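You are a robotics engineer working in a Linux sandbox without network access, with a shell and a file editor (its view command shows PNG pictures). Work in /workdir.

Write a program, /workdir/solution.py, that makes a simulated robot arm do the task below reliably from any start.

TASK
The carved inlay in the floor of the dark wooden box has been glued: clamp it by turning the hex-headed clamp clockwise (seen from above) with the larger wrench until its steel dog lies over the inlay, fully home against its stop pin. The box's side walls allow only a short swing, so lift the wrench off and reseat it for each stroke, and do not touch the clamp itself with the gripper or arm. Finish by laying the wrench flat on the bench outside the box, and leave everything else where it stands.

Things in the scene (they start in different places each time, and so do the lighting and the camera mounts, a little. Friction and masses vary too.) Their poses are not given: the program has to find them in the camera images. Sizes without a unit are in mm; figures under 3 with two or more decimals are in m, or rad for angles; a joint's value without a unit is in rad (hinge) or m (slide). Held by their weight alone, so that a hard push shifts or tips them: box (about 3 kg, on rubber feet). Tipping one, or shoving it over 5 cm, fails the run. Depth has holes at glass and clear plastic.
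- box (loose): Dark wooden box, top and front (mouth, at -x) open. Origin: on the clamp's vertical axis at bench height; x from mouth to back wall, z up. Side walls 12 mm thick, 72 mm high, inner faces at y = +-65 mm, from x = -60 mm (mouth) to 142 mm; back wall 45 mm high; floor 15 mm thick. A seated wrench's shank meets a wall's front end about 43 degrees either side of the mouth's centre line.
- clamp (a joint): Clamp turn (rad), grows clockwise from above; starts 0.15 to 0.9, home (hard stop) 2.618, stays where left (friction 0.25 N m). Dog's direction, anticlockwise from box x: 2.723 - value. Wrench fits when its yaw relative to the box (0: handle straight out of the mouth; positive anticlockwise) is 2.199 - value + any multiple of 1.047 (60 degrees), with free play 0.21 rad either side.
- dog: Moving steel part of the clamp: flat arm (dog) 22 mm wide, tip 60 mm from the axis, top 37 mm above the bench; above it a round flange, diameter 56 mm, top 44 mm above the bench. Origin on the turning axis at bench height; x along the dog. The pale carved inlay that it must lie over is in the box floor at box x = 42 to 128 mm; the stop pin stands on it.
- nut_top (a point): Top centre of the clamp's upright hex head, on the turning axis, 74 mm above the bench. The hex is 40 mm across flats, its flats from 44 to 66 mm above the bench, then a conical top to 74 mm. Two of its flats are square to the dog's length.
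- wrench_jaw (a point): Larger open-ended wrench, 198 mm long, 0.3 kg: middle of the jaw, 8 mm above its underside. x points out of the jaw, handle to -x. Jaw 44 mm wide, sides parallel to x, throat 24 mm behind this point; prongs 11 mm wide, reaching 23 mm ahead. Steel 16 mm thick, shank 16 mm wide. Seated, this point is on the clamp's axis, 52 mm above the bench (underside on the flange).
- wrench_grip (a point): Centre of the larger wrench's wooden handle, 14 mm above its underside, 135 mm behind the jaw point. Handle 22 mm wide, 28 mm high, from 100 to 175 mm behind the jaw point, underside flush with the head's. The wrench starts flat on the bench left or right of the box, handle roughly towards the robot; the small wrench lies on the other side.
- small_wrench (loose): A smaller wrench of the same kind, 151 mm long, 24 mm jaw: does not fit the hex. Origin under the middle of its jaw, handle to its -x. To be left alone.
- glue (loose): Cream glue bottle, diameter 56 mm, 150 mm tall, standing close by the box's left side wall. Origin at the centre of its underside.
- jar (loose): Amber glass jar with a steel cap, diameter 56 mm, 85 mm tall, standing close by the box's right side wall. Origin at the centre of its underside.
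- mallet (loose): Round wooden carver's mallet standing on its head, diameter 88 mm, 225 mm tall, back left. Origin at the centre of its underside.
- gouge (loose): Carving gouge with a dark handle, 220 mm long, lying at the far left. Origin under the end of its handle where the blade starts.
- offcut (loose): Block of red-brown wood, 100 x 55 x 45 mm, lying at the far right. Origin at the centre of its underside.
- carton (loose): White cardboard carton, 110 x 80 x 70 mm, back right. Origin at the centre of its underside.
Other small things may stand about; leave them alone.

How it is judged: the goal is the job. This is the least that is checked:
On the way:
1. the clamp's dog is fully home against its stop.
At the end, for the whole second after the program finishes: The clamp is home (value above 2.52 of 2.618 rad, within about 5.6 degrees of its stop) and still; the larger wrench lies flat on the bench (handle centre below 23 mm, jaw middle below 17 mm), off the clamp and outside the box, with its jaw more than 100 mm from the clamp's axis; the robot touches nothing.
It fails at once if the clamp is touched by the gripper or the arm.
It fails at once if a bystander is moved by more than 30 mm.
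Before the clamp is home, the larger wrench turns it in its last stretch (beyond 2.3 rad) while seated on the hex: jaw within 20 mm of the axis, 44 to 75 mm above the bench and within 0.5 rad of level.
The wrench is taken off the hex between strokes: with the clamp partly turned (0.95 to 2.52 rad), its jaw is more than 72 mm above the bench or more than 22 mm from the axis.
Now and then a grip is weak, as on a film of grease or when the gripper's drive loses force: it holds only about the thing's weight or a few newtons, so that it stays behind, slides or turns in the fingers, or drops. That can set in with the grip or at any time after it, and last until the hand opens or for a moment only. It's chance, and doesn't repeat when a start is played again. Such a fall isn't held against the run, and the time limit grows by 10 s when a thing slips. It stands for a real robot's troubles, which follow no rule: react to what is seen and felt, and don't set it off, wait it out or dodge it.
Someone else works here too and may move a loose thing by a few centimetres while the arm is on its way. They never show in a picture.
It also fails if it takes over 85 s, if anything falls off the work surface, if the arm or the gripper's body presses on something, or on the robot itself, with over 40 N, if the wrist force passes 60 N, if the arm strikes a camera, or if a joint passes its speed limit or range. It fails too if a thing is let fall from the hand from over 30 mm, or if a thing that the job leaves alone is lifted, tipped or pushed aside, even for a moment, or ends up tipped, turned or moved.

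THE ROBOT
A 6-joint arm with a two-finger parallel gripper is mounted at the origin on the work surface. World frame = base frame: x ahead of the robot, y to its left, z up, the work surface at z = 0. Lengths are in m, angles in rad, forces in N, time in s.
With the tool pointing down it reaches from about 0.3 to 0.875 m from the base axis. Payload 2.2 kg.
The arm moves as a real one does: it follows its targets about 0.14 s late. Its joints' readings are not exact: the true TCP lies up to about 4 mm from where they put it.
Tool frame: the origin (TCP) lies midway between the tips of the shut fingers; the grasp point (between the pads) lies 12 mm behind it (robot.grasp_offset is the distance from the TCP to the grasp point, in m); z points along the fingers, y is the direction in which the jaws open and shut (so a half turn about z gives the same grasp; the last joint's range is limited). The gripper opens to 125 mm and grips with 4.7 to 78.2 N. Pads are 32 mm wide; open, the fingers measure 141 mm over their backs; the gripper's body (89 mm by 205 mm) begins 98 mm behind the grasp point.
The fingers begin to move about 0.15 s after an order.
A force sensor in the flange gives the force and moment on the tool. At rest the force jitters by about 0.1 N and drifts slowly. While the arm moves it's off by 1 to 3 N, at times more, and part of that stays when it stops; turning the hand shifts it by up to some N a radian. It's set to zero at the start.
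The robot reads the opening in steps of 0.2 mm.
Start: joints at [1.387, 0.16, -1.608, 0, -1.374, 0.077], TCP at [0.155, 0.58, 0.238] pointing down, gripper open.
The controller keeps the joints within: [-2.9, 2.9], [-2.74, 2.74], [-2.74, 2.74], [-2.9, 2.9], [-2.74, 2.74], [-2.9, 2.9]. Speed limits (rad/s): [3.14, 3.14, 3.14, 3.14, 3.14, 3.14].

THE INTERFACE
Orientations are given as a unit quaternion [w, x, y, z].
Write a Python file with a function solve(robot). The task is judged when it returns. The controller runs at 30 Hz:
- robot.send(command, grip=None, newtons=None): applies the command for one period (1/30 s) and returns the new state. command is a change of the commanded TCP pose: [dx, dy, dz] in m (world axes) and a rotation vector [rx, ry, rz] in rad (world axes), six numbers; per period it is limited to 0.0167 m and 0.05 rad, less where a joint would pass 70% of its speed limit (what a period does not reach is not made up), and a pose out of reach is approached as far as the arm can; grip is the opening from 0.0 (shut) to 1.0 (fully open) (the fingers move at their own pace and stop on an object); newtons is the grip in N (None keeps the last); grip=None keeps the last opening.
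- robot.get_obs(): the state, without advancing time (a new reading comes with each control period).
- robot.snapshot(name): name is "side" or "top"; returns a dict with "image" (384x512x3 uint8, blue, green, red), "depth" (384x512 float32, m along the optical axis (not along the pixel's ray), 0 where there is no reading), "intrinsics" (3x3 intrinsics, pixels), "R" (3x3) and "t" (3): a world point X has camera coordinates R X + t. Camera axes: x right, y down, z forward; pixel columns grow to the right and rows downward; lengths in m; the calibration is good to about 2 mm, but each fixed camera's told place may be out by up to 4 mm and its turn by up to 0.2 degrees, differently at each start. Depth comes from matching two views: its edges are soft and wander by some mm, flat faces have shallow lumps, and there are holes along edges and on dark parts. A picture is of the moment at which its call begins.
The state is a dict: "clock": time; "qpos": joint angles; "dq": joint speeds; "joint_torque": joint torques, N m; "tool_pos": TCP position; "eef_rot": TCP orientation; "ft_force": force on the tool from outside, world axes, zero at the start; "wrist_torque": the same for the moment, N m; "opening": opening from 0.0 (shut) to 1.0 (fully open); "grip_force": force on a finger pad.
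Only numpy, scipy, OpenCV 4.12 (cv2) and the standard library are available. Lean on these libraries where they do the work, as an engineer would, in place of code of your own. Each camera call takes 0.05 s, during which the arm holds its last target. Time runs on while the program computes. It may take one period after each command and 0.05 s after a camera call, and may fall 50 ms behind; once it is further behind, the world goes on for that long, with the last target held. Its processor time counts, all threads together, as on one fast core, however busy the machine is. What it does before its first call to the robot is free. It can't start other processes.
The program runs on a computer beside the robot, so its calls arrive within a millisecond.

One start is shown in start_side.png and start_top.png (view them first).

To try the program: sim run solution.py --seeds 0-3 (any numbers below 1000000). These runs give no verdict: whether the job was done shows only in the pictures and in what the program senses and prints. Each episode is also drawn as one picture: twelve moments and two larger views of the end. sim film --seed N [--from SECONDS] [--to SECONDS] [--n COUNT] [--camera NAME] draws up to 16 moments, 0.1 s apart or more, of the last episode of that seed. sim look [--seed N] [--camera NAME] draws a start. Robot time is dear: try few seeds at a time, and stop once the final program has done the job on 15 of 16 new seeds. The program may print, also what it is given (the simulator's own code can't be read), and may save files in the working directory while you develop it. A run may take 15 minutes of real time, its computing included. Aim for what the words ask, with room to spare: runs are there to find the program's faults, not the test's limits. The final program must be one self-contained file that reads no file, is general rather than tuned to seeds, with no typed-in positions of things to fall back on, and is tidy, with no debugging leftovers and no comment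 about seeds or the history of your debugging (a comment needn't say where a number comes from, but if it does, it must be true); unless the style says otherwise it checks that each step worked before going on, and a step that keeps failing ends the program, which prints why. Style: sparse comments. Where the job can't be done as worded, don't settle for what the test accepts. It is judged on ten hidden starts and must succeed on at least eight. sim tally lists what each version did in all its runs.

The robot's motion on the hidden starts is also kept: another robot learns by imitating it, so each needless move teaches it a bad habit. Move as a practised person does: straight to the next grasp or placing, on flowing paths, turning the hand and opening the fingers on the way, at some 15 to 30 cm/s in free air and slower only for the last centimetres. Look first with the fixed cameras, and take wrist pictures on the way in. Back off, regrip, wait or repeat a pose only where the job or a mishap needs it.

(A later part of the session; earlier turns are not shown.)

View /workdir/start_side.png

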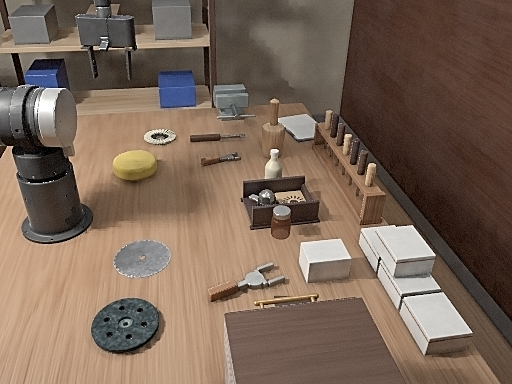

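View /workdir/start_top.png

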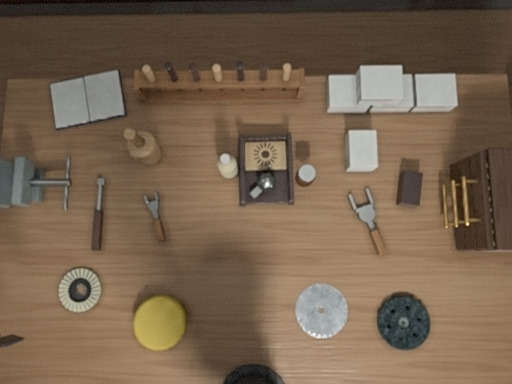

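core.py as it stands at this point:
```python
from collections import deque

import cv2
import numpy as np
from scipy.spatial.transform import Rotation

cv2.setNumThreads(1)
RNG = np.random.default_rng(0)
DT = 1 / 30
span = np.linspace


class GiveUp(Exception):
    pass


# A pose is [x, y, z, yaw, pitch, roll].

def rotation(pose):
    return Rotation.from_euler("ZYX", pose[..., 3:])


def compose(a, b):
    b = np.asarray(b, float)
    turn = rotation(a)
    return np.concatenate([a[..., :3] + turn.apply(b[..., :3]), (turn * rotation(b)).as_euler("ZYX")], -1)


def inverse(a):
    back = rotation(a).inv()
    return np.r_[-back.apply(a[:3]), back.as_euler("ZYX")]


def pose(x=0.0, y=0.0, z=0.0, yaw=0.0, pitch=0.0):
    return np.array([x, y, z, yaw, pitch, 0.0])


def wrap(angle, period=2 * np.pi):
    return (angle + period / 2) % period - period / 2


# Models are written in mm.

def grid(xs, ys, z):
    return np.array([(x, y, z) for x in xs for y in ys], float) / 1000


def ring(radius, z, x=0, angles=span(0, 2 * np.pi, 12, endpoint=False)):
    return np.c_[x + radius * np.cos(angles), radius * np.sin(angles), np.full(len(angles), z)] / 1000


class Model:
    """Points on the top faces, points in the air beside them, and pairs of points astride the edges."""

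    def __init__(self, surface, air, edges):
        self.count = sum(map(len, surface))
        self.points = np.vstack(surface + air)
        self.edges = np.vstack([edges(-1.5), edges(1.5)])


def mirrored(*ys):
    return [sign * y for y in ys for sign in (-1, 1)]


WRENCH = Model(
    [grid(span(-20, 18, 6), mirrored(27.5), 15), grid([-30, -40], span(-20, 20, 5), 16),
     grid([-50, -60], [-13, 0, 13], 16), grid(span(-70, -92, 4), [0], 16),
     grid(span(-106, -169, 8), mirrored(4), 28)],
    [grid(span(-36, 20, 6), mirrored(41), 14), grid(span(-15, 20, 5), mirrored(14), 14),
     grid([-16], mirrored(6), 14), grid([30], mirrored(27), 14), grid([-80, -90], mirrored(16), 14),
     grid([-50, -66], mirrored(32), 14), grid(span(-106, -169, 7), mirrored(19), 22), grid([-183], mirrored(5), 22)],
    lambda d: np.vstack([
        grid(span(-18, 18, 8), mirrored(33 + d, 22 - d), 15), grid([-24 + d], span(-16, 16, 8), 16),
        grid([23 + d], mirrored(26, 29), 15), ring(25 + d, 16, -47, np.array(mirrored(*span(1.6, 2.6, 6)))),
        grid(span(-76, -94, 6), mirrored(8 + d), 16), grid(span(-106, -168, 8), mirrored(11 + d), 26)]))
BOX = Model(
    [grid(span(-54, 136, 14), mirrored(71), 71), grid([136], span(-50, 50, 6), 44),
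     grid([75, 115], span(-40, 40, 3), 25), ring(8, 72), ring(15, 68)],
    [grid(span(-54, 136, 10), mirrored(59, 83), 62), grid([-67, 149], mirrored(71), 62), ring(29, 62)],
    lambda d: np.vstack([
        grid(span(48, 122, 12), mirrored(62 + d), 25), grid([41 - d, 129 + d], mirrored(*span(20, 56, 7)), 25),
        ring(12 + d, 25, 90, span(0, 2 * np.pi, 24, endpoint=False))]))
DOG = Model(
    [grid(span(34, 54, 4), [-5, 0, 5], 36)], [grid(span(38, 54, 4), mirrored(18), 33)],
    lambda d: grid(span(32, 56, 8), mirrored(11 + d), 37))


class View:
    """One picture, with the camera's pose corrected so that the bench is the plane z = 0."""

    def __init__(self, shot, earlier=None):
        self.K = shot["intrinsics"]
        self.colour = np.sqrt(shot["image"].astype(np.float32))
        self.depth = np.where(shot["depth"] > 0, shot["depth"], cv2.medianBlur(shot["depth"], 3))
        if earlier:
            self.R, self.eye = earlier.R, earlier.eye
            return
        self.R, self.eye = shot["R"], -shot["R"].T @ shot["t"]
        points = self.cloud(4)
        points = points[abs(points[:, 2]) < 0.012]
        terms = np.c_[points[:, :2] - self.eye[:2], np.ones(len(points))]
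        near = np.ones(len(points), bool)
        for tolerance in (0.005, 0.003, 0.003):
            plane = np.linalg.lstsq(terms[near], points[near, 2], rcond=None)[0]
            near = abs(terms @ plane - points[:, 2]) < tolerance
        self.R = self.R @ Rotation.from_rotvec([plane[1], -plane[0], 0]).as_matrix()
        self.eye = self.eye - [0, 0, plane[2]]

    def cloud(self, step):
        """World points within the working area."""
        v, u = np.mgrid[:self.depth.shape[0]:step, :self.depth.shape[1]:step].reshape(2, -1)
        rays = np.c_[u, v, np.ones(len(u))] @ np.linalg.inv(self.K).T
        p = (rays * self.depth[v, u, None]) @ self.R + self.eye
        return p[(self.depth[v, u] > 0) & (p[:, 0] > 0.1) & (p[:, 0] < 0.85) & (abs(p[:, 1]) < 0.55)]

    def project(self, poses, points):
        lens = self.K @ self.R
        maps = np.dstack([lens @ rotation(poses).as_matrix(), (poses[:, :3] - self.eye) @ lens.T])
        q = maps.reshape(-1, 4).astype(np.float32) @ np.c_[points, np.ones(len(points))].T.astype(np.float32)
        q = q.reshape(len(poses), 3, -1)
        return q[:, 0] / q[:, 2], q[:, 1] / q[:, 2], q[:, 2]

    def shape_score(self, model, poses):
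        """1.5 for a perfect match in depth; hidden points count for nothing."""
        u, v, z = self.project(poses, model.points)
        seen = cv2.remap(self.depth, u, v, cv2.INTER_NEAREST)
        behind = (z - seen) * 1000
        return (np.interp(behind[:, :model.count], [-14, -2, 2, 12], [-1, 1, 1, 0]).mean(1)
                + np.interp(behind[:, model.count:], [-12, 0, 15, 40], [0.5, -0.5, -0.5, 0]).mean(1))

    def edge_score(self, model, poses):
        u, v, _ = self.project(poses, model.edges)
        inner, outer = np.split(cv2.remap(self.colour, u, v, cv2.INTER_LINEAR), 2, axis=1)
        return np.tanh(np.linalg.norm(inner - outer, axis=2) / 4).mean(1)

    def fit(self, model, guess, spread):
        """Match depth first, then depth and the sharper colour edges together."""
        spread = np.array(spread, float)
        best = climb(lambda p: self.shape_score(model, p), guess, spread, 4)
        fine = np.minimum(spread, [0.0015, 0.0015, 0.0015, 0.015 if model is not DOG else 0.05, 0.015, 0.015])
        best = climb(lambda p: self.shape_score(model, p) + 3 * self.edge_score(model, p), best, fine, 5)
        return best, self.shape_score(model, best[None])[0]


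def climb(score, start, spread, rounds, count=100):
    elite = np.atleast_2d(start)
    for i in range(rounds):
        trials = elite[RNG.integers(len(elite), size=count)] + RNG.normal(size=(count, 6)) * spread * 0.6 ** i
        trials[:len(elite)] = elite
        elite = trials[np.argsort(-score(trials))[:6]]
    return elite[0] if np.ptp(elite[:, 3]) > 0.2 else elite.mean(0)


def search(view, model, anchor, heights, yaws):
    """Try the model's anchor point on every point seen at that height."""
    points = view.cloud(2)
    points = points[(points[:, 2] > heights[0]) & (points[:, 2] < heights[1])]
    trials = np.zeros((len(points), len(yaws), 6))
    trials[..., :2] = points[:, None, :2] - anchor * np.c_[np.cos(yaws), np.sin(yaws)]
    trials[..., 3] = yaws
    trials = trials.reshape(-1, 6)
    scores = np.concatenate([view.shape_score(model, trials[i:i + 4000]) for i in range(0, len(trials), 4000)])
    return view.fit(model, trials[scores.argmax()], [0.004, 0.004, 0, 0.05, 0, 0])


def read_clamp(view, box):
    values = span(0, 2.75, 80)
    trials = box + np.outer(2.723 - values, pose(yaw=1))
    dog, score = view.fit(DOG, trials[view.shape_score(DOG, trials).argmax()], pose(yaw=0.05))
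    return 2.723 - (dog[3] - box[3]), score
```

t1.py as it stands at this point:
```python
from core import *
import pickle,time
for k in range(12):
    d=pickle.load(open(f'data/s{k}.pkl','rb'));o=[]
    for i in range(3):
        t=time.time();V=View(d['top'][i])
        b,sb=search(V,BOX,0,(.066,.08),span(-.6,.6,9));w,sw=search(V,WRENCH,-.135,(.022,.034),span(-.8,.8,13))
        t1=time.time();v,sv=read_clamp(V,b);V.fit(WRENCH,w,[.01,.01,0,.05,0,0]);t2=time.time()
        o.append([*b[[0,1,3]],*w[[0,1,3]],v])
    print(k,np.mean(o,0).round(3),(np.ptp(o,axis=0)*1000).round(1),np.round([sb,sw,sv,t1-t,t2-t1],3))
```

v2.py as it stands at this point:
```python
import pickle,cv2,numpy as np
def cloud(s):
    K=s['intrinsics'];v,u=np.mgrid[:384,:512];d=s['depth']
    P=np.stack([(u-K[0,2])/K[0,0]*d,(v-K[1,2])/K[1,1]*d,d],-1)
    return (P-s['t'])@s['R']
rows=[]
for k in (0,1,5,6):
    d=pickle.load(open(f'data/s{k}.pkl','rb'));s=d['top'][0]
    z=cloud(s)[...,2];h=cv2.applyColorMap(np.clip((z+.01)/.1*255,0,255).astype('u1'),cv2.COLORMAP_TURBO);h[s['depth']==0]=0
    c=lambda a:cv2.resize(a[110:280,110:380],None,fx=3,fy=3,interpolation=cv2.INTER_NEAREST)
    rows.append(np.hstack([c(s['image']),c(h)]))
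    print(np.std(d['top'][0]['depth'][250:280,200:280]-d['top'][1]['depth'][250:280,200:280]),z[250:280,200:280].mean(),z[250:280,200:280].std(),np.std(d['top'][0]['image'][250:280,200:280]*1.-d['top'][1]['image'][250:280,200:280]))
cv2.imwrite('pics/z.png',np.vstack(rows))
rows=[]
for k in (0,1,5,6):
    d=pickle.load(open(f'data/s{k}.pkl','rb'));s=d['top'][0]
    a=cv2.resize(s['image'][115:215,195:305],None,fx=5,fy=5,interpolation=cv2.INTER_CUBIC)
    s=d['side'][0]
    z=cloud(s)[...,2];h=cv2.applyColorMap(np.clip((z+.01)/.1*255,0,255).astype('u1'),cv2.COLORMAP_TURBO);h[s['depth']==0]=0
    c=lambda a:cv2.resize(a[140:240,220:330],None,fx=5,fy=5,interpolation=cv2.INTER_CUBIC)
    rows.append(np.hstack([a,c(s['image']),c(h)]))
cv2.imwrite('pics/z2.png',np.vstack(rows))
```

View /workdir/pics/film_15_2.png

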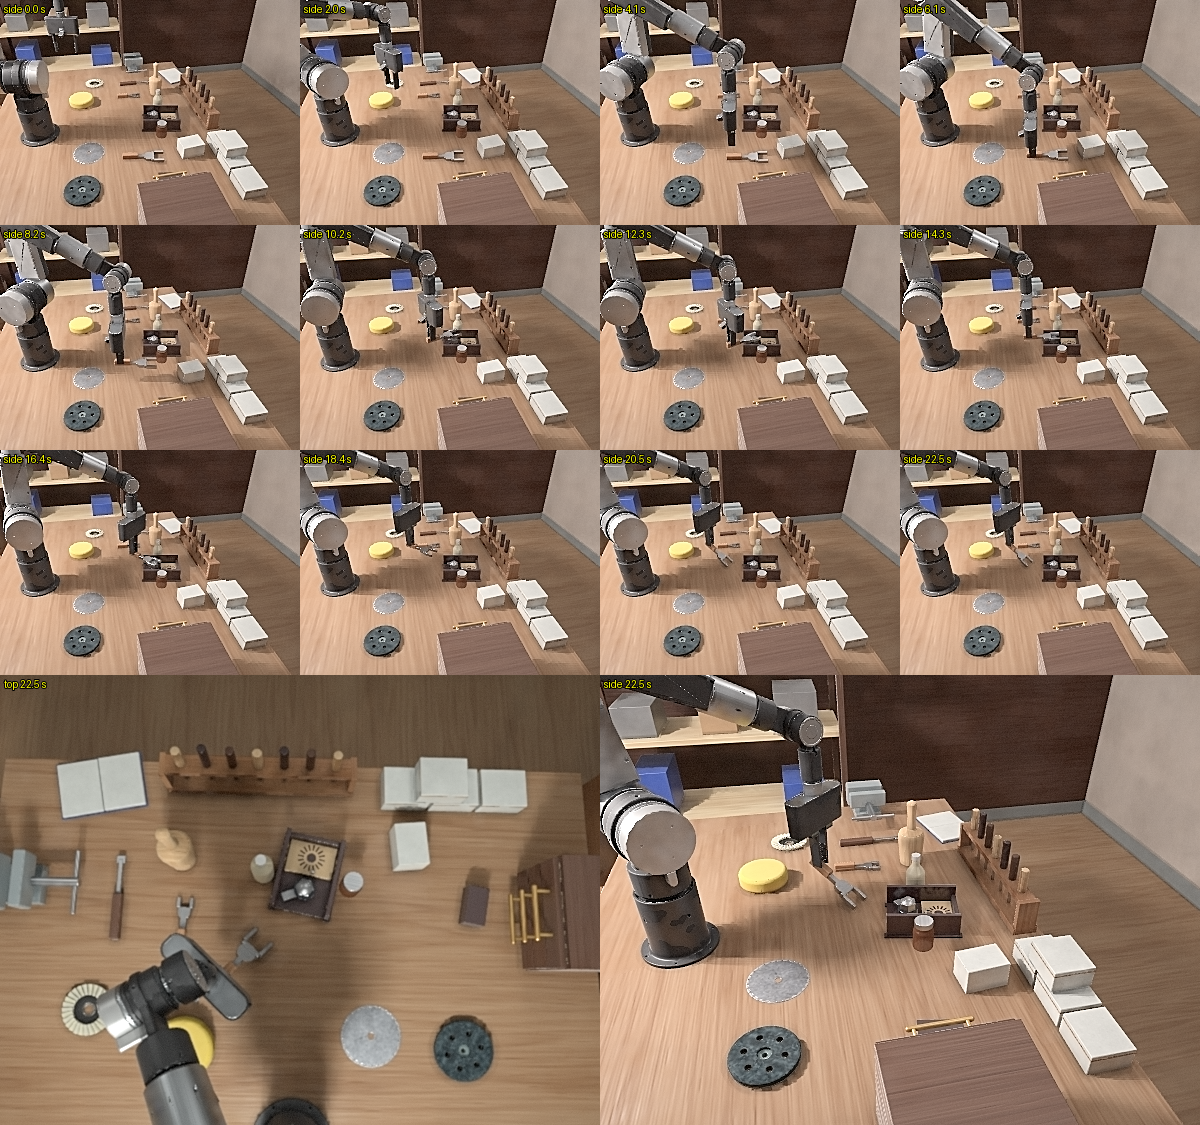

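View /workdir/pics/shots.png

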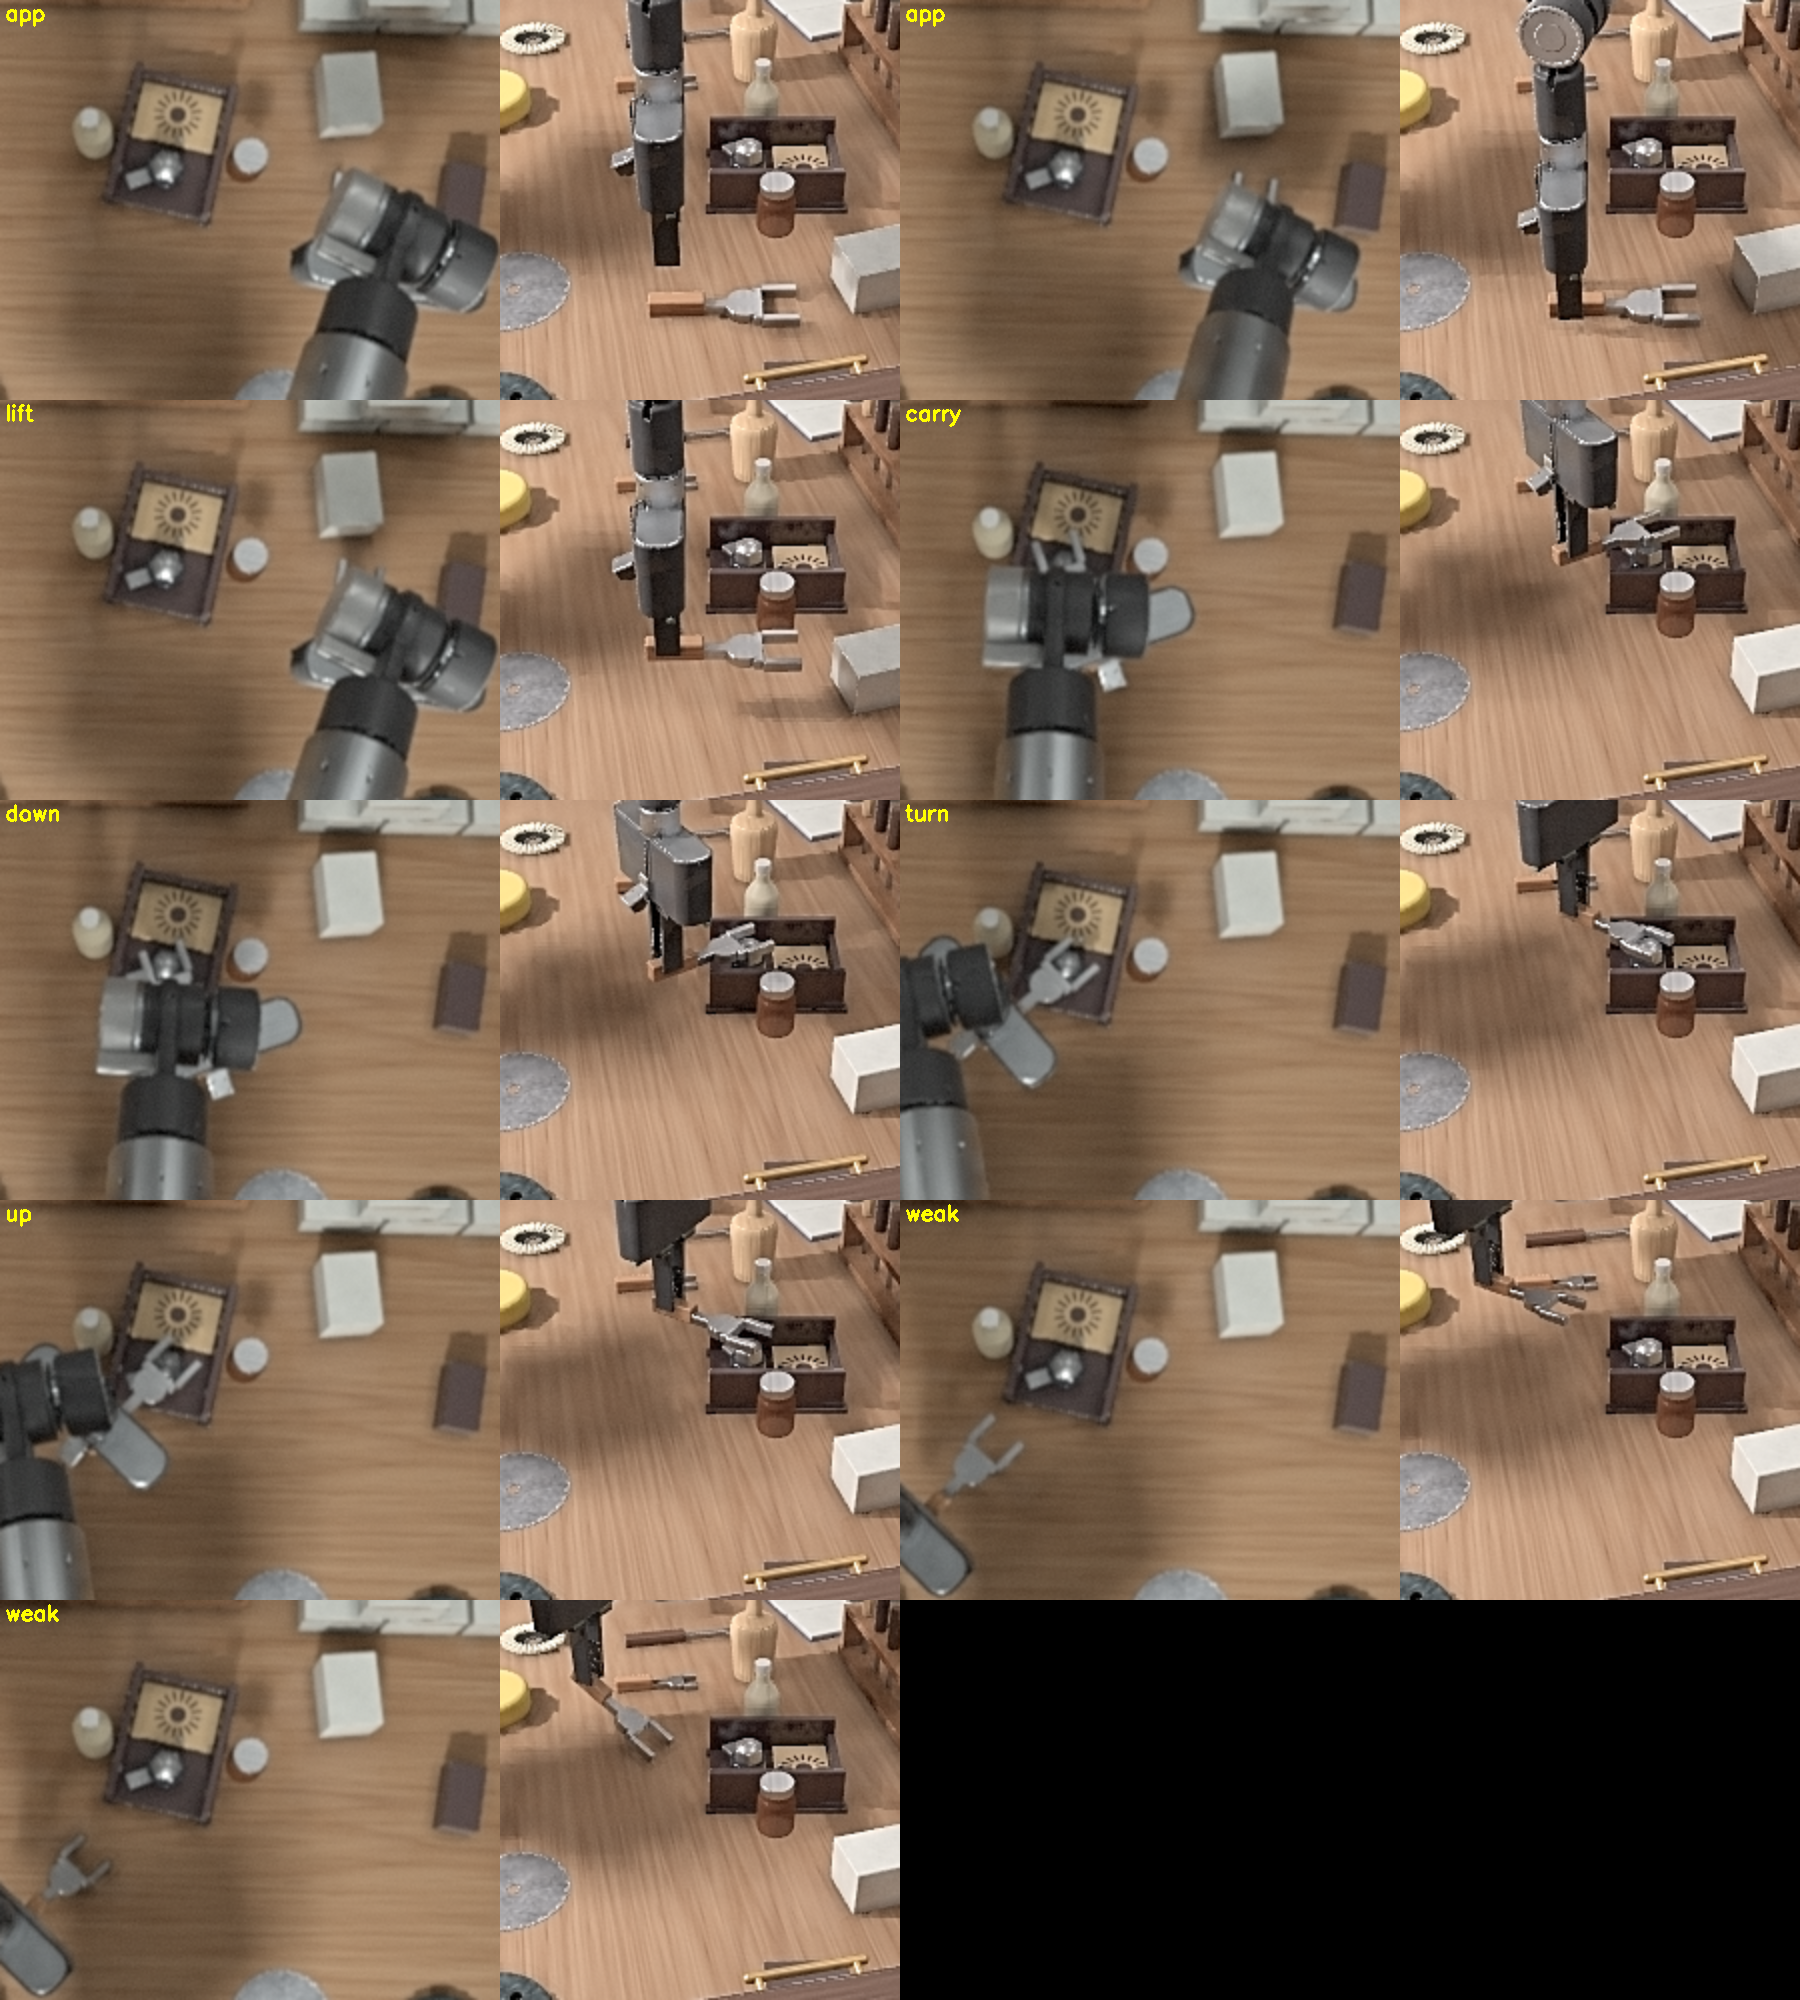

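```bash
cd /workdir; python3 - <<'E'
s=open('core.py').read()
s=s[:s.index('WRENCH = Model(')]+'''WRENCH = Model(
    [grid(span(-20, 18, 6), mirrored(27.5), 15), grid([-30, -40], span(-20, 20, 5), 16),
     grid([-50, -60], [-13, 0, 13], 16), grid(span(-70, -92, 4), [0], 16),
     grid(span(-106, -169, 8), mirrored(4), 28)],
    [grid(span(-36, 20, 6), mirrored(41), 17), grid(span(-15, 20, 5), mirrored(13), 17),
     grid([-16], mirrored(6), 17), grid([31], mirrored(27), 17), grid([-80, -88], mirrored(17), 17),
     grid([-50, -66], mirrored(33), 17), grid(span(-106, -169, 7), mirrored(20), 28), grid([-184], mirrored(5), 28)],
    lambda d: np.vstack([
        grid(span(-18, 18, 8), mirrored(33 + d, 22 - d), 15), grid([-24 + d], span(-16, 16, 8), 16),
        grid([23 + d], mirrored(25, 27.5, 30), 14), ring(25 + d, 16, -47, np.array(mirrored(*span(1.6, 2.6, 6)))),
        grid(span(-76, -94, 6), mirrored(8 + d), 16), grid(span(-106, -168, 8), mirrored(11 + d), 27),
        grid([-100 + d, -175 - d], [-6, 0, 6], 27)]))
BOX = Model(
    [grid(span(-54, 136, 14), mirrored(71), 71), grid([136], span(-50, 50, 6), 44),
     grid([75, 115], span(-40, 40, 3), 25), ring(8, 72), ring(15, 68)],
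    [grid(span(-54, 136, 10), mirrored(56, 86), 71), grid([-69, 151], mirrored(71), 71), ring(29, 68)],
    lambda d: np.vstack([
        grid(span(48, 122, 12), mirrored(62 + d), 25), grid([41 - d, 129 + d], mirrored(*span(20, 56, 7)), 25),
        ring(12 + d, 25, 90, span(0, 2 * np.pi, 24, endpoint=False))]))
'''+s[s.index('DOG = Model('):s.index('    def edge_score')]+'''    def visible_edges(self, model, guess):
        u, v, z = self.project(guess[None], model.edges)
        hidden = z - cv2.remap(self.depth, u, v, cv2.INTER_NEAREST) > 0.015
        return ~hidden.reshape(2, -1).any(0)

    def edge_score(self, model, poses, visible):
        u, v, _ = self.project(poses, model.edges)
        inner, outer = np.split(cv2.remap(self.colour, u, v, cv2.INTER_LINEAR), 2, axis=1)
        return (np.tanh(np.linalg.norm(inner - outer, axis=2) / 4) * visible).mean(1)


def shape_score(views, model, poses):
    return np.concatenate([np.mean([view.shape_score(model, poses[i:i + 4000]) for view in views], 0)
                           for i in range(0, len(poses), 4000)])


def climb(score, start, spread, counts):
    """Random search that narrows about the best poses so far."""
    elite = np.atleast_2d(start)
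    for i, count in enumerate(counts):
        trials = elite[RNG.integers(len(elite), size=count)] + RNG.normal(size=(count, 6)) * spread * 0.55 ** i
        trials[:len(elite)] = elite
        elite = trials[np.argsort(-score(trials))[:6]]
    return elite[0]


def fit(views, model, guess, spread):
    """Match depth first, then depth and the sharper colour edges together. Returns pose and depth score."""
    spread = np.array(spread, float)
    best = climb(lambda p: shape_score(views, model, p), guess, spread, [400, 200, 100, 100])
    masks = [view.visible_edges(model, best) for view in views]

    def both(poses):
        edges = np.mean([view.edge_score(model, poses, mask) for view, mask in zip(views, masks)], 0)
        return shape_score(views, model, poses) + 4 * edges

    best = climb(both, best, np.minimum(spread, [0.002, 0.002, 0.0015, 0.02, 0.02, 0.02]), [120, 80, 80, 60])
    return best, shape_score(views, model, best[None])[0]


def search(view, model, anchor, heights, yaws):
    """Try the model's anchor point on every point seen at that height."""
    points = view.cloud(2)
    points = points[(points[:, 2] > heights[0]) & (points[:, 2] < heights[1])]
    trials = np.zeros((len(points), len(yaws), 6))
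    trials[..., :2] = points[:, None, :2] - anchor * np.c_[np.cos(yaws), np.sin(yaws)]
    trials[..., 3] = yaws
    trials = trials.reshape(-1, 6)
    return fit([view], model, trials[shape_score([view], model, trials).argmax()], [0.004, 0.004, 0, 0.05, 0, 0])


def read_clamp(view, box):
    trials = box + np.outer(2.723 - span(0, 2.75, 80), pose(yaw=1))
    dog, score = fit([view], DOG, trials[view.shape_score(DOG, trials).argmax()], pose(yaw=0.03))
    return 2.723 - (dog[3] - box[3]), score
'''
open('core.py','w').write(s)
E
cat > t1.py <<'E'
from core import *
import pickle,time
np.set_printoptions(precision=2,suppress=True,linewidth=200)
for k in range(12):
    d=pickle.load(open(f'data/s{k}.pkl','rb'))
    for i in range(2):
        V=View(d['top'][i]);S=View(d['side'][i])
        b,sb=search(V,BOX,0,(.066,.08),span(-.6,.6,9));w,sw=search(V,WRENCH,-.135,(.022,.034),span(-.8,.8,13))
        b2,sb2=fit([S],BOX,b,[.005,.005,0,0,0,0]);S.eye=S.eye-(b2-b)[:3]
        t=time.time();w2,sw2=fit([S],WRENCH,w+RNG.uniform(-1,1,6)*[.025,.025,0,.15,0,0],[.02,.02,0,.1,0,0]);t=time.time()-t
        w3,sw3=fit([S,V],WRENCH,w,[.004,.004,.003,0,.03,0])
        print(k,'L' if w[1]>0 else 'R',(b2-b)[:2]*1e3,(w2-w)[[0,1,3]]*1e3,(w3-w)[[0,1,2,4]]*1e3,np.array([sb,sb2,sw,sw2,t]))
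    P=V.cloud(1);P=P[(P[:,2]>.135)&(P[:,2]<.16)];P=rotation(b).inv().apply(P-b[:3]);P=P[np.hypot(P[:,0]-.03,P[:,1]-.11)<.08];print('   glue',P.mean(0)*1e3)
E
python3 t1.py
```

```text
0 L [-0.2  -2.96] [-3.07 -2.34  6.43] [-0.6   1.21 -1.99 -5.46] [1.32 0.75 1.31 0.81 0.  ]
0 L [-0.57 -4.17] [-2.93 -1.46 -1.57] [ -1.33   0.6   -1.37 -14.97] [1.26 0.33 1.36 0.64 0.  ]
   glue [ 42.33 113.44 144.63]
1 R [ 5.01 -9.03] [-1.54  3.89 14.58] [ -1.29   1.17   1.64 -11.44] [1.24 0.73 1.39 1.04 0.  ]
1 R [ 3.83 -8.21] [-0.36  3.29 26.33] [ -0.04   0.95   1.33 -14.92] [1.22 0.52 1.41 1.16 0.  ]
   glue [ 14.89 111.84 145.  ]
2 R [-5.69 -4.75] [ 1.56  3.78 17.07] [  1.23   0.98   2.36 -23.72] [1.26 0.76 1.34 0.96 0.  ]
2 R [-1.42 -5.24] [-1.36  3.04 -3.05] [ -0.92   1.19   3.11 -18.56] [1.29 0.92 1.33 0.93 0.  ]
   glue [ 23.51 112.73 145.16]
3 L [1.23 3.17] [ 0.03 -4.99 -4.52] [ 0.24  0.33 -2.85 -4.43] [1.19 0.62 1.42 0.87 0.  ]
3 L [0.45 2.12] [ 1.66 -4.37 -4.77] [ 0.71  0.95 -3.26  0.49] [1.32 0.62 1.44 0.62 0.  ]
   glue [ 41.9  118.78 145.31]
4 L [ 1.51 -0.75] [-5.05 -4.61 29.25] [-1.18  0.45 -2.5  -5.36] [1.29 0.73 1.4  0.93 0.  ]
4 L [ 0.34 -2.51] [-5.42 -2.85 37.02] [-1.21  1.5  -2.66 -3.42] [1.28 0.71 1.34 0.57 0.  ]
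   glue [ 59.62 111.34 144.78]
5 L [-4.03 -3.34] [-0.88 -1.11 74.41] [  1.03   0.64  -1.9  -11.31] [1.26 0.61 1.4  0.51 0.  ]
5 L [-3.4  -4.11] [-1.49 -9.93  1.49] [ 1.89  0.66 -1.72 -5.4 ] [1.31 0.75 1.42 0.46 0.  ]
   glue [ 50.24 117.   144.09]
6 R [ 0.48 -3.81] [-0.08  0.28  5.88] [ -0.18   0.09   0.64 -13.14] [1.04 0.34 1.34 1.31 0.  ]
6 R [ 3.26 -3.15] [-3.1  -0.49  9.38] [-2.43 -0.59 -0.03 -8.61] [1.09 0.39 1.4  1.31 0.  ]
   glue [ 47.82 114.25 147.16]
7 R [-1.79 -1.04] [0.75 1.52 7.93] [ 1.12  1.11  0.37 -9.87] [1.24 0.41 1.37 1.28 0.  ]
7 R [-1.95 -0.38] [ 1.28 -0.01 -0.98] [  1.2    0.44   0.24 -10.82] [1.26 0.69 1.42 1.26 0.  ]
   glue [ 26.85 113.41 144.77]
8 L [-1.19 -4.06] [-3.01  1.56 65.81] [  0.34   0.71  -2.69 -15.6 ] [1.29 0.77 1.4  0.32 0.  ]
8 L [ 0.69 -3.33] [-1.97 -3.97 36.59] [  2.09   0.06  -1.78 -15.82] [1.29 0.7  1.43 0.48 0.  ]
   glue [ 48.61 115.47 145.7 ]
9 R [-7.15  1.23] [ 0.35 -0.45 28.46] [  0.57  -0.05  -0.69 -18.2 ] [1.19 0.86 1.33 1.28 0.  ]
9 R [-6.99  0.65] [ 2.56  0.3  27.15] [  1.75  -0.52   0.16 -20.87] [1.28 0.92 1.37 1.26 0.  ]
   glue [ 55.92 115.1  145.57]
10 L [-1.18  2.16] [  5.68  -2.91 -22.49] [ -0.61   0.77  -1.62 -13.86] [1.19 0.56 1.41 0.51 0.  ]
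10 L [-1.68  1.27] [ -0.51  -3.43 -30.84] [-0.35  0.24 -1.08  5.68] [1.19 0.8  1.39 0.91 0.  ]
   glue [ 50.28 115.78 144.72]
11 L [ 2.56 -8.32] [-2.14  1.21  2.03] [ 0.4   0.01 -3.85 19.14] [1.38 0.59 1.37 0.78 0.  ]
11 L [ 2.48 -4.95] [-0.8   0.59  3.8 ] [-0.57  0.31 -1.41 -1.33] [1.34 0.45 1.36 0.85 0.  ]
   glue [  7.02 116.14 144.79]
```

```bash
cd /workdir; cat > t2.py <<'E'
from core import *
import pickle
def ortho(V,p,xs,ys,z,im):
    X,Y=np.meshgrid(xs,ys,indexing='ij');g=np.c_[X.ravel(),Y.ravel(),0*X.ravel()+z]/1000;u,v,_=V.project(p[None],g)
    return cv2.remap(im,u.reshape(len(xs),-1),v.reshape(len(xs),-1),cv2.INTER_CUBIC)
rows=[];r2=[]
for k in (0,1,2,6,8,11):
    d=pickle.load(open(f'data/s{k}.pkl','rb'))
    V=View(d['top'][0]);S=View(d['side'][0]);print(k,(S.eye+d['side'][0]['R'].T@d['side'][0]['t']).round(4),Rotation.from_matrix(S.R.T@d['side'][0]['R']).as_rotvec().round(4))
    b,sb=search(V,BOX,0,(.066,.08),span(-.6,.6,9));w,sw=search(V,WRENCH,-.135,(.022,.034),span(-.8,.8,13))
    ims=[]
    for m,p in((BOX,b),(WRENCH,w)):
        u,v,z=S.project(p[None],m.edges);u=u[0].reshape(2,-1).mean(0);v=v[0].reshape(2,-1).mean(0)
        if m is BOX:
            a,c,_=S.project(p[None],grid(span(-60,142,12),mirrored(65,77),72));u=np.r_[u,a[0]];v=np.r_[v,c[0]]
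        x0,y0=int(u.mean()-48),int(v.mean()-26)
        im=cv2.resize(d['side'][0]['image'][y0:y0+56,x0:x0+96],None,fx=6,fy=6,interpolation=cv2.INTER_CUBIC)
        for a,c in zip(u,v):cv2.circle(im,(int((a-x0+.5)*6),int((c-y0+.5)*6)),1,(0,255,0),-1)
        ims.append(im)
    P=S.cloud(1);H=np.zeros((84,144));i=((.85-P[:,0])*110).astype(int);j=((.55-P[:,1])*130).astype(int);H[i,j]=P[:,2]
    ims.append(cv2.resize(cv2.applyColorMap(np.clip(H/.012*255+128,0,255).astype('u1'),cv2.COLORMAP_TURBO),(576,336)))
    rows.append(np.hstack(ims))
cv2.imwrite('pics/z.png',np.vstack(rows))
E
python3 t2.py
```

View /workdir/pics/z.png

```text
0 [0.     0.     0.0031] [-0.0029 -0.0027 -0.    ]
1 [0.     0.     0.0008] [ 0.0001 -0.0025  0.    ]
2 [0.     0.     0.0014] [-0.0023  0.0045  0.    ]
6 [ 0.      0.     -0.0008] [0.0001 0.0026 0.    ]
8 [0.     0.     0.0008] [ 0.001  -0.0011  0.    ]
11 [ 0.      0.     -0.0023] [-0.0021 -0.0004 -0.    ]
```

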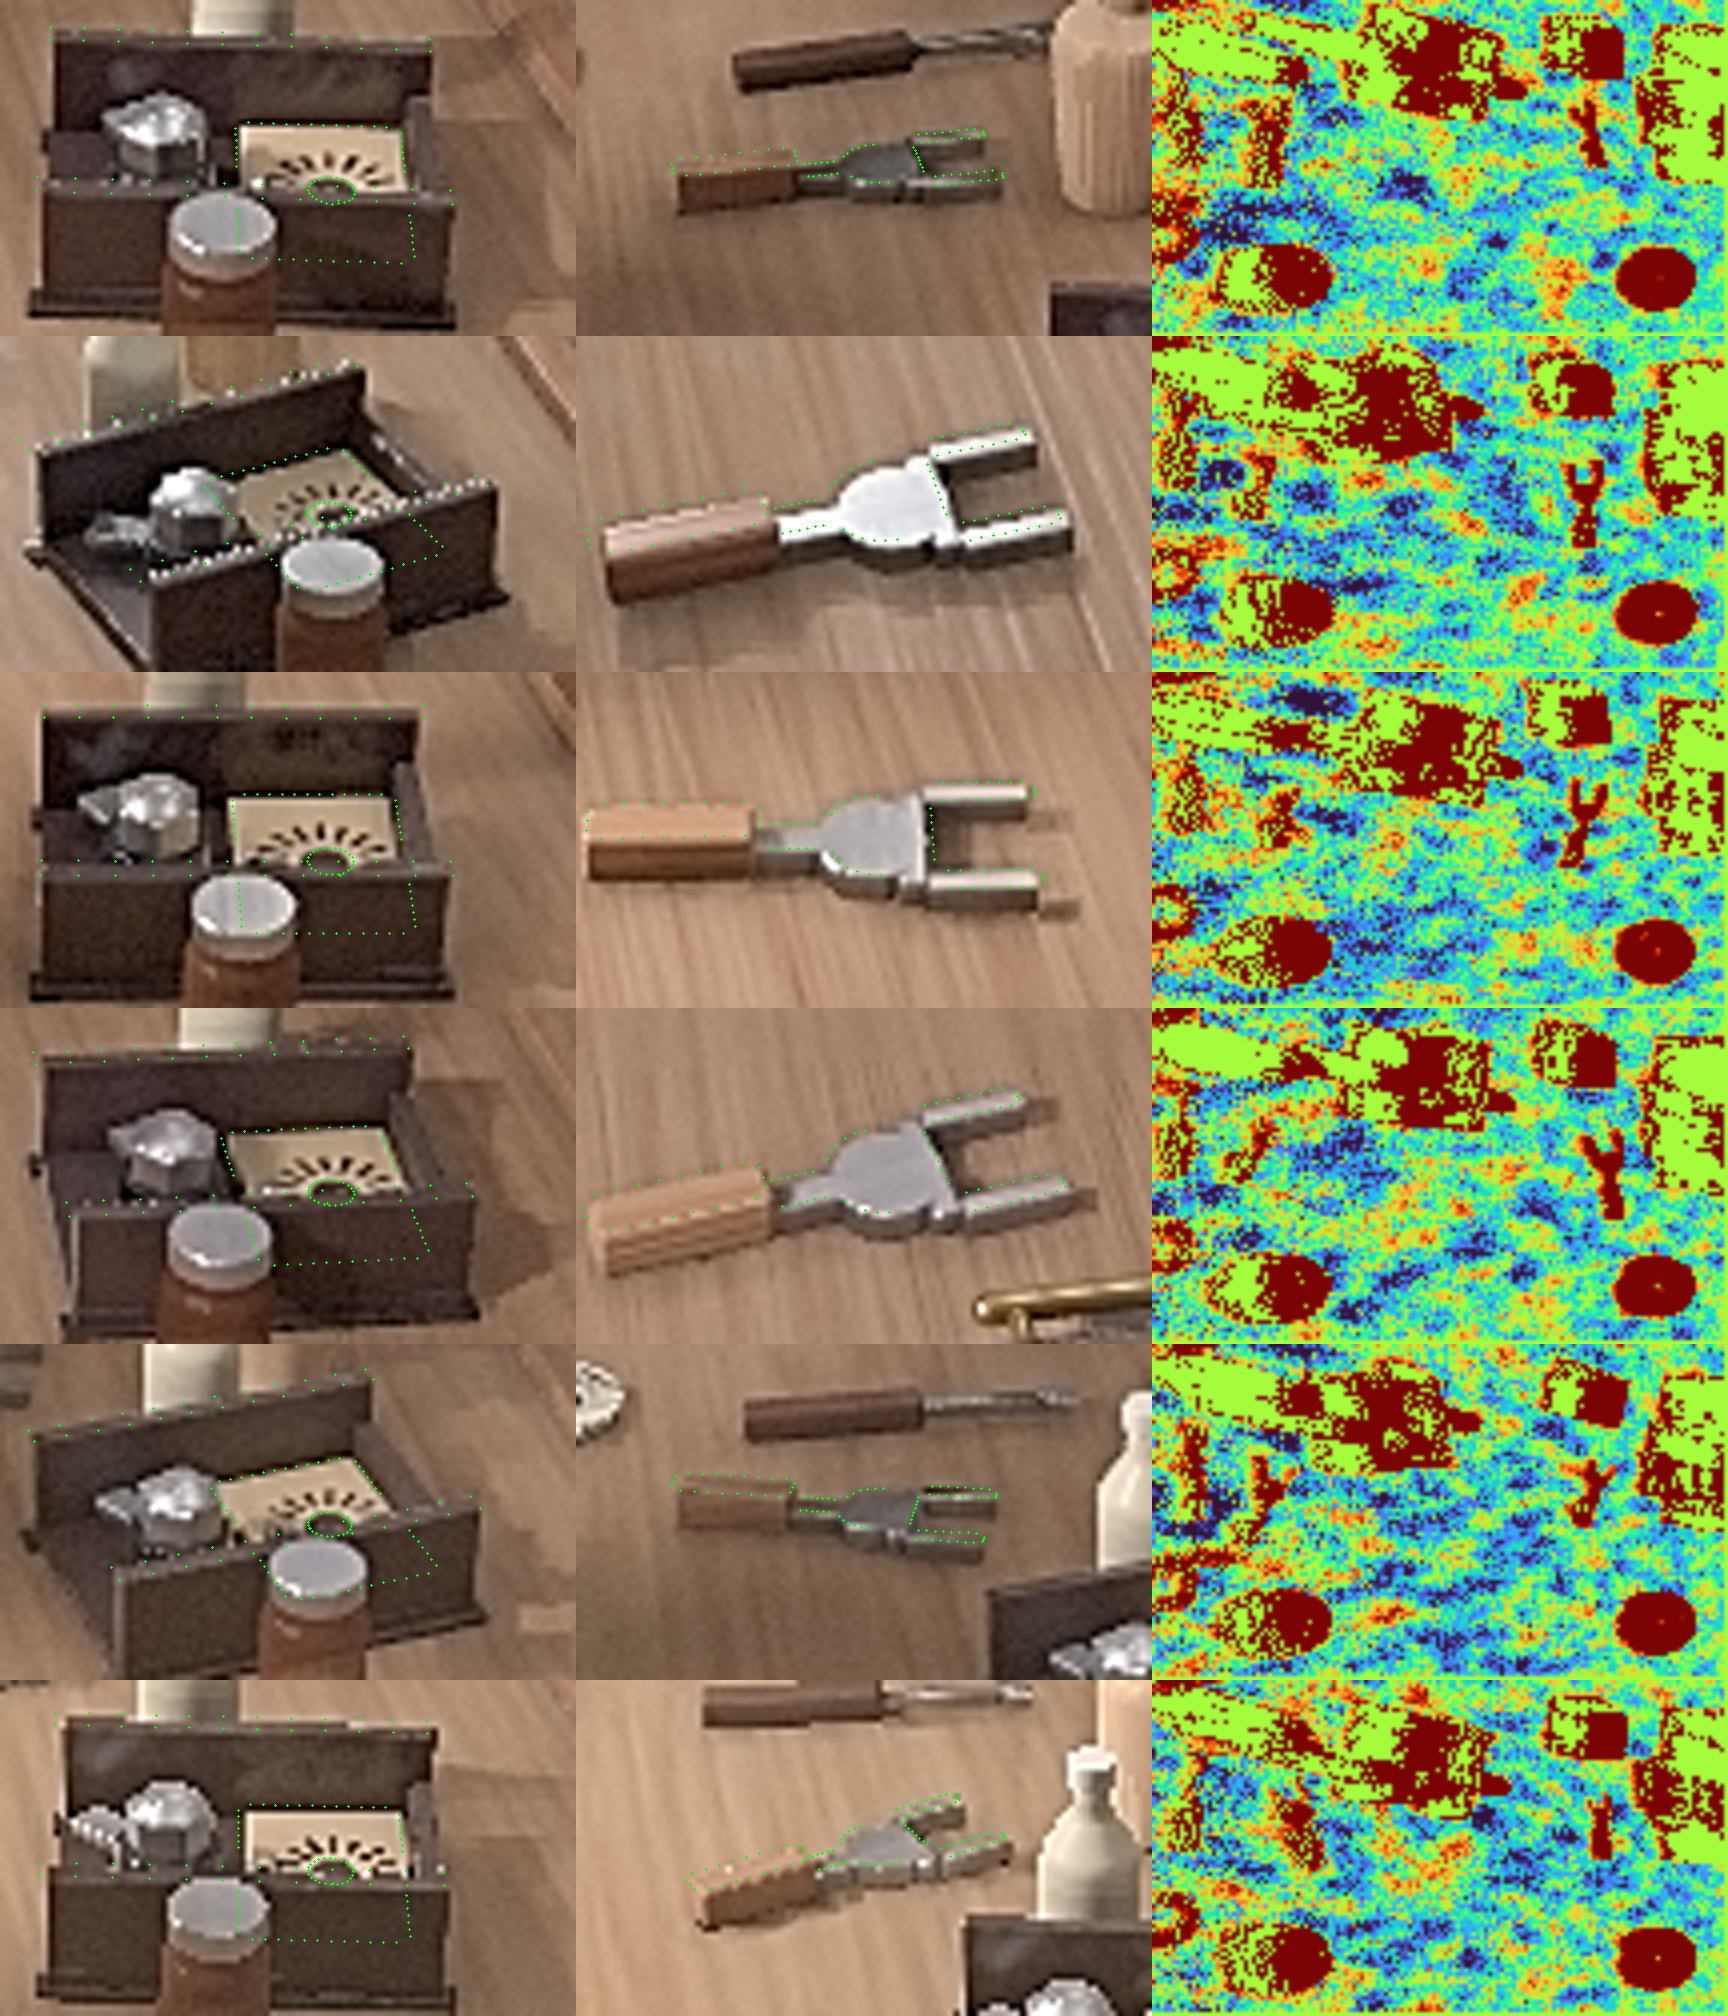

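```bash
cd /workdir; python3 - <<'E'
s=open('core.py').read()
s=s.replace('''        behind = (z - seen) * 1000
''','''        behind = (z - seen) * 1300 / z ** 2  # about mm at 1.15 m; depth noise grows with range squared
''')
s=s.replace('''        ring(12 + d, 25, 90, span(0, 2 * np.pi, 24, endpoint=False))]))''','''        ring(12 + d, 25, 90, span(0, 2 * np.pi, 24, endpoint=False)), grid(span(-50, 130, 10), mirrored(76 + d), 71)]))''')
s=s.replace('''    best = climb(both, best, np.minimum(spread, [0.002, 0.002, 0.0015, 0.02, 0.02, 0.02]), [120, 80, 80, 60])''','''    best = climb(both, best, np.minimum(spread, [0.003, 0.003, 0.002, 0.03, 0.02, 0.02]), [200, 100, 80, 80, 60])''')
s=s.replace("+ 4 * edges","+ 6 * edges")
open('core.py','w').write(s)
E
cat > t1.py <<'E'
from core import *
import pickle,time
np.set_printoptions(precision=2,suppress=True,linewidth=200)
for k in range(12):
    d=pickle.load(open(f'data/s{k}.pkl','rb'));B=[];W=[];sc=[];T=[]
    for i in range(3):
        V=View(d['top'][i]);S=View(d['side'][i])
        b,sb=search(V,BOX,0,(.066,.08),span(-.6,.6,9));w,sw=search(V,WRENCH,-.135,(.022,.034),span(-.8,.8,13))
        T.append(np.r_[b[[0,1,3]],w[[0,1,3]],read_clamp(V,b)[0]]*1e3)
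        b2,sb2=fit([S],BOX,b,[.005,.005,0,0,0,0]);B.append((b2-b)[:2]*1e3)
        for j in range(5):
            t=time.time();w2,sw2=fit([S],WRENCH,w+RNG.uniform(-1,1,6)*[.03,.03,0,.15,0,0],[.02,.02,0,.1,0,0]);t=time.time()-t
            W.append((w2-w)[[0,1,3]]*1e3);sc.append(sw2)
    print(k,'L' if w[1]>0 else 'R',np.ptp(T,axis=0).round(1),'box',np.mean(B,0),np.ptp(B,axis=0),'wr',np.mean(W,0),np.ptp(W,axis=0),np.array([sb2,min(sc),max(sc),t*1e3]))
E
python3 t1.py
```

```text
0 L [ 0.5  0.6  4.2  0.9  0.8  4.3 16.5] box [ 0.03 -2.46] [0.47 1.29] wr [-3.39 -5.24  1.08] [ 1.78  2.58 22.13] [0.44 0.9  1.09 5.82]
1 R [ 1.1  1.6 17.5  0.6  0.6  6.6 45. ] box [ 3.47 -7.56] [6.11 2.36] wr [ 3.07 -5.2  15.88] [ 1.42  0.72 11.39] [0.71 1.01 1.09 5.74]
2 R [0.7 0.1 1.4 0.8 0.2 2.3 4.1] box [-4.15 -2.8 ] [2.73 4.  ] wr [-3.28 -0.5  15.21] [2.09 0.89 3.65] [0.6  0.99 1.14 5.73]
3 L [ 0.8  1.9 13.   0.4  0.1  0.8 48.8] box [0.6  2.63] [1.08 0.66] wr [ 1.31 -1.29 12.29] [ 0.54  2.25 34.68] [0.76 0.98 1.17 5.81]
4 L [0.6 0.6 2.3 0.4 0.9 3.  5.7] box [ 0.66 -2.36] [0.9  2.39] wr [-1.47 -5.45 10.78] [ 1.49  9.76 74.75] [0.88 0.95 1.11 6.04]
5 L [ 0.7  1.2  6.8  1.7  0.5  2.6 26.3] box [-2.95 -2.61] [2.18 1.41] wr [-1.8  -6.59 16.93] [ 3.22 10.37 70.72] [0.71 0.64 1.04 5.79]
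6 R [ 0.4  2.   2.3  0.6  0.3  3.6 10.7] box [ 0.8  -3.34] [0.75 1.47] wr [ 0.35 -3.52  7.8 ] [1.54 0.59 5.93] [0.61 1.18 1.33 5.83]
7 R [ 0.7  0.4  7.5  0.4  0.5  6.8 10.5] box [-1.59 -0.65] [0.94 1.62] wr [-0.72  0.31  4.23] [1.25 0.99 9.24] [0.76 1.21 1.31 5.82]
8 L [ 0.4  2.  20.1  1.8  0.4  5.2 35.8] box [-0.67 -2.66] [0.5  1.16] wr [-0.27 -7.57 21.12] [  5.58   9.01 106.67] [0.76 0.83 1.06 5.79]
9 R [1.  0.9 8.8 1.2 0.3 1.5 7.8] box [-7.33  1.51] [0.83 0.93] wr [-5.97  1.15 26.44] [1.37 1.16 7.8 ] [0.91 1.19 1.33 6.32]
10 L [ 0.5  2.2 11.8  1.2  0.8  5.2 28.1] box [-1.57  2.66] [0.95 3.16] wr [ -2.49   0.14 -19.18] [ 1.18  3.24 17.07] [0.89 0.8  1.06 6.11]
11 L [ 0.2  0.7  3.7  0.3  1.   3.1 10.7] box [ 2.78 -5.92] [2.26 1.64] wr [  2.47 -11.07 -37.02] [ 3.75 10.14 74.92] [0.85 0.93 1.12 5.85]
```

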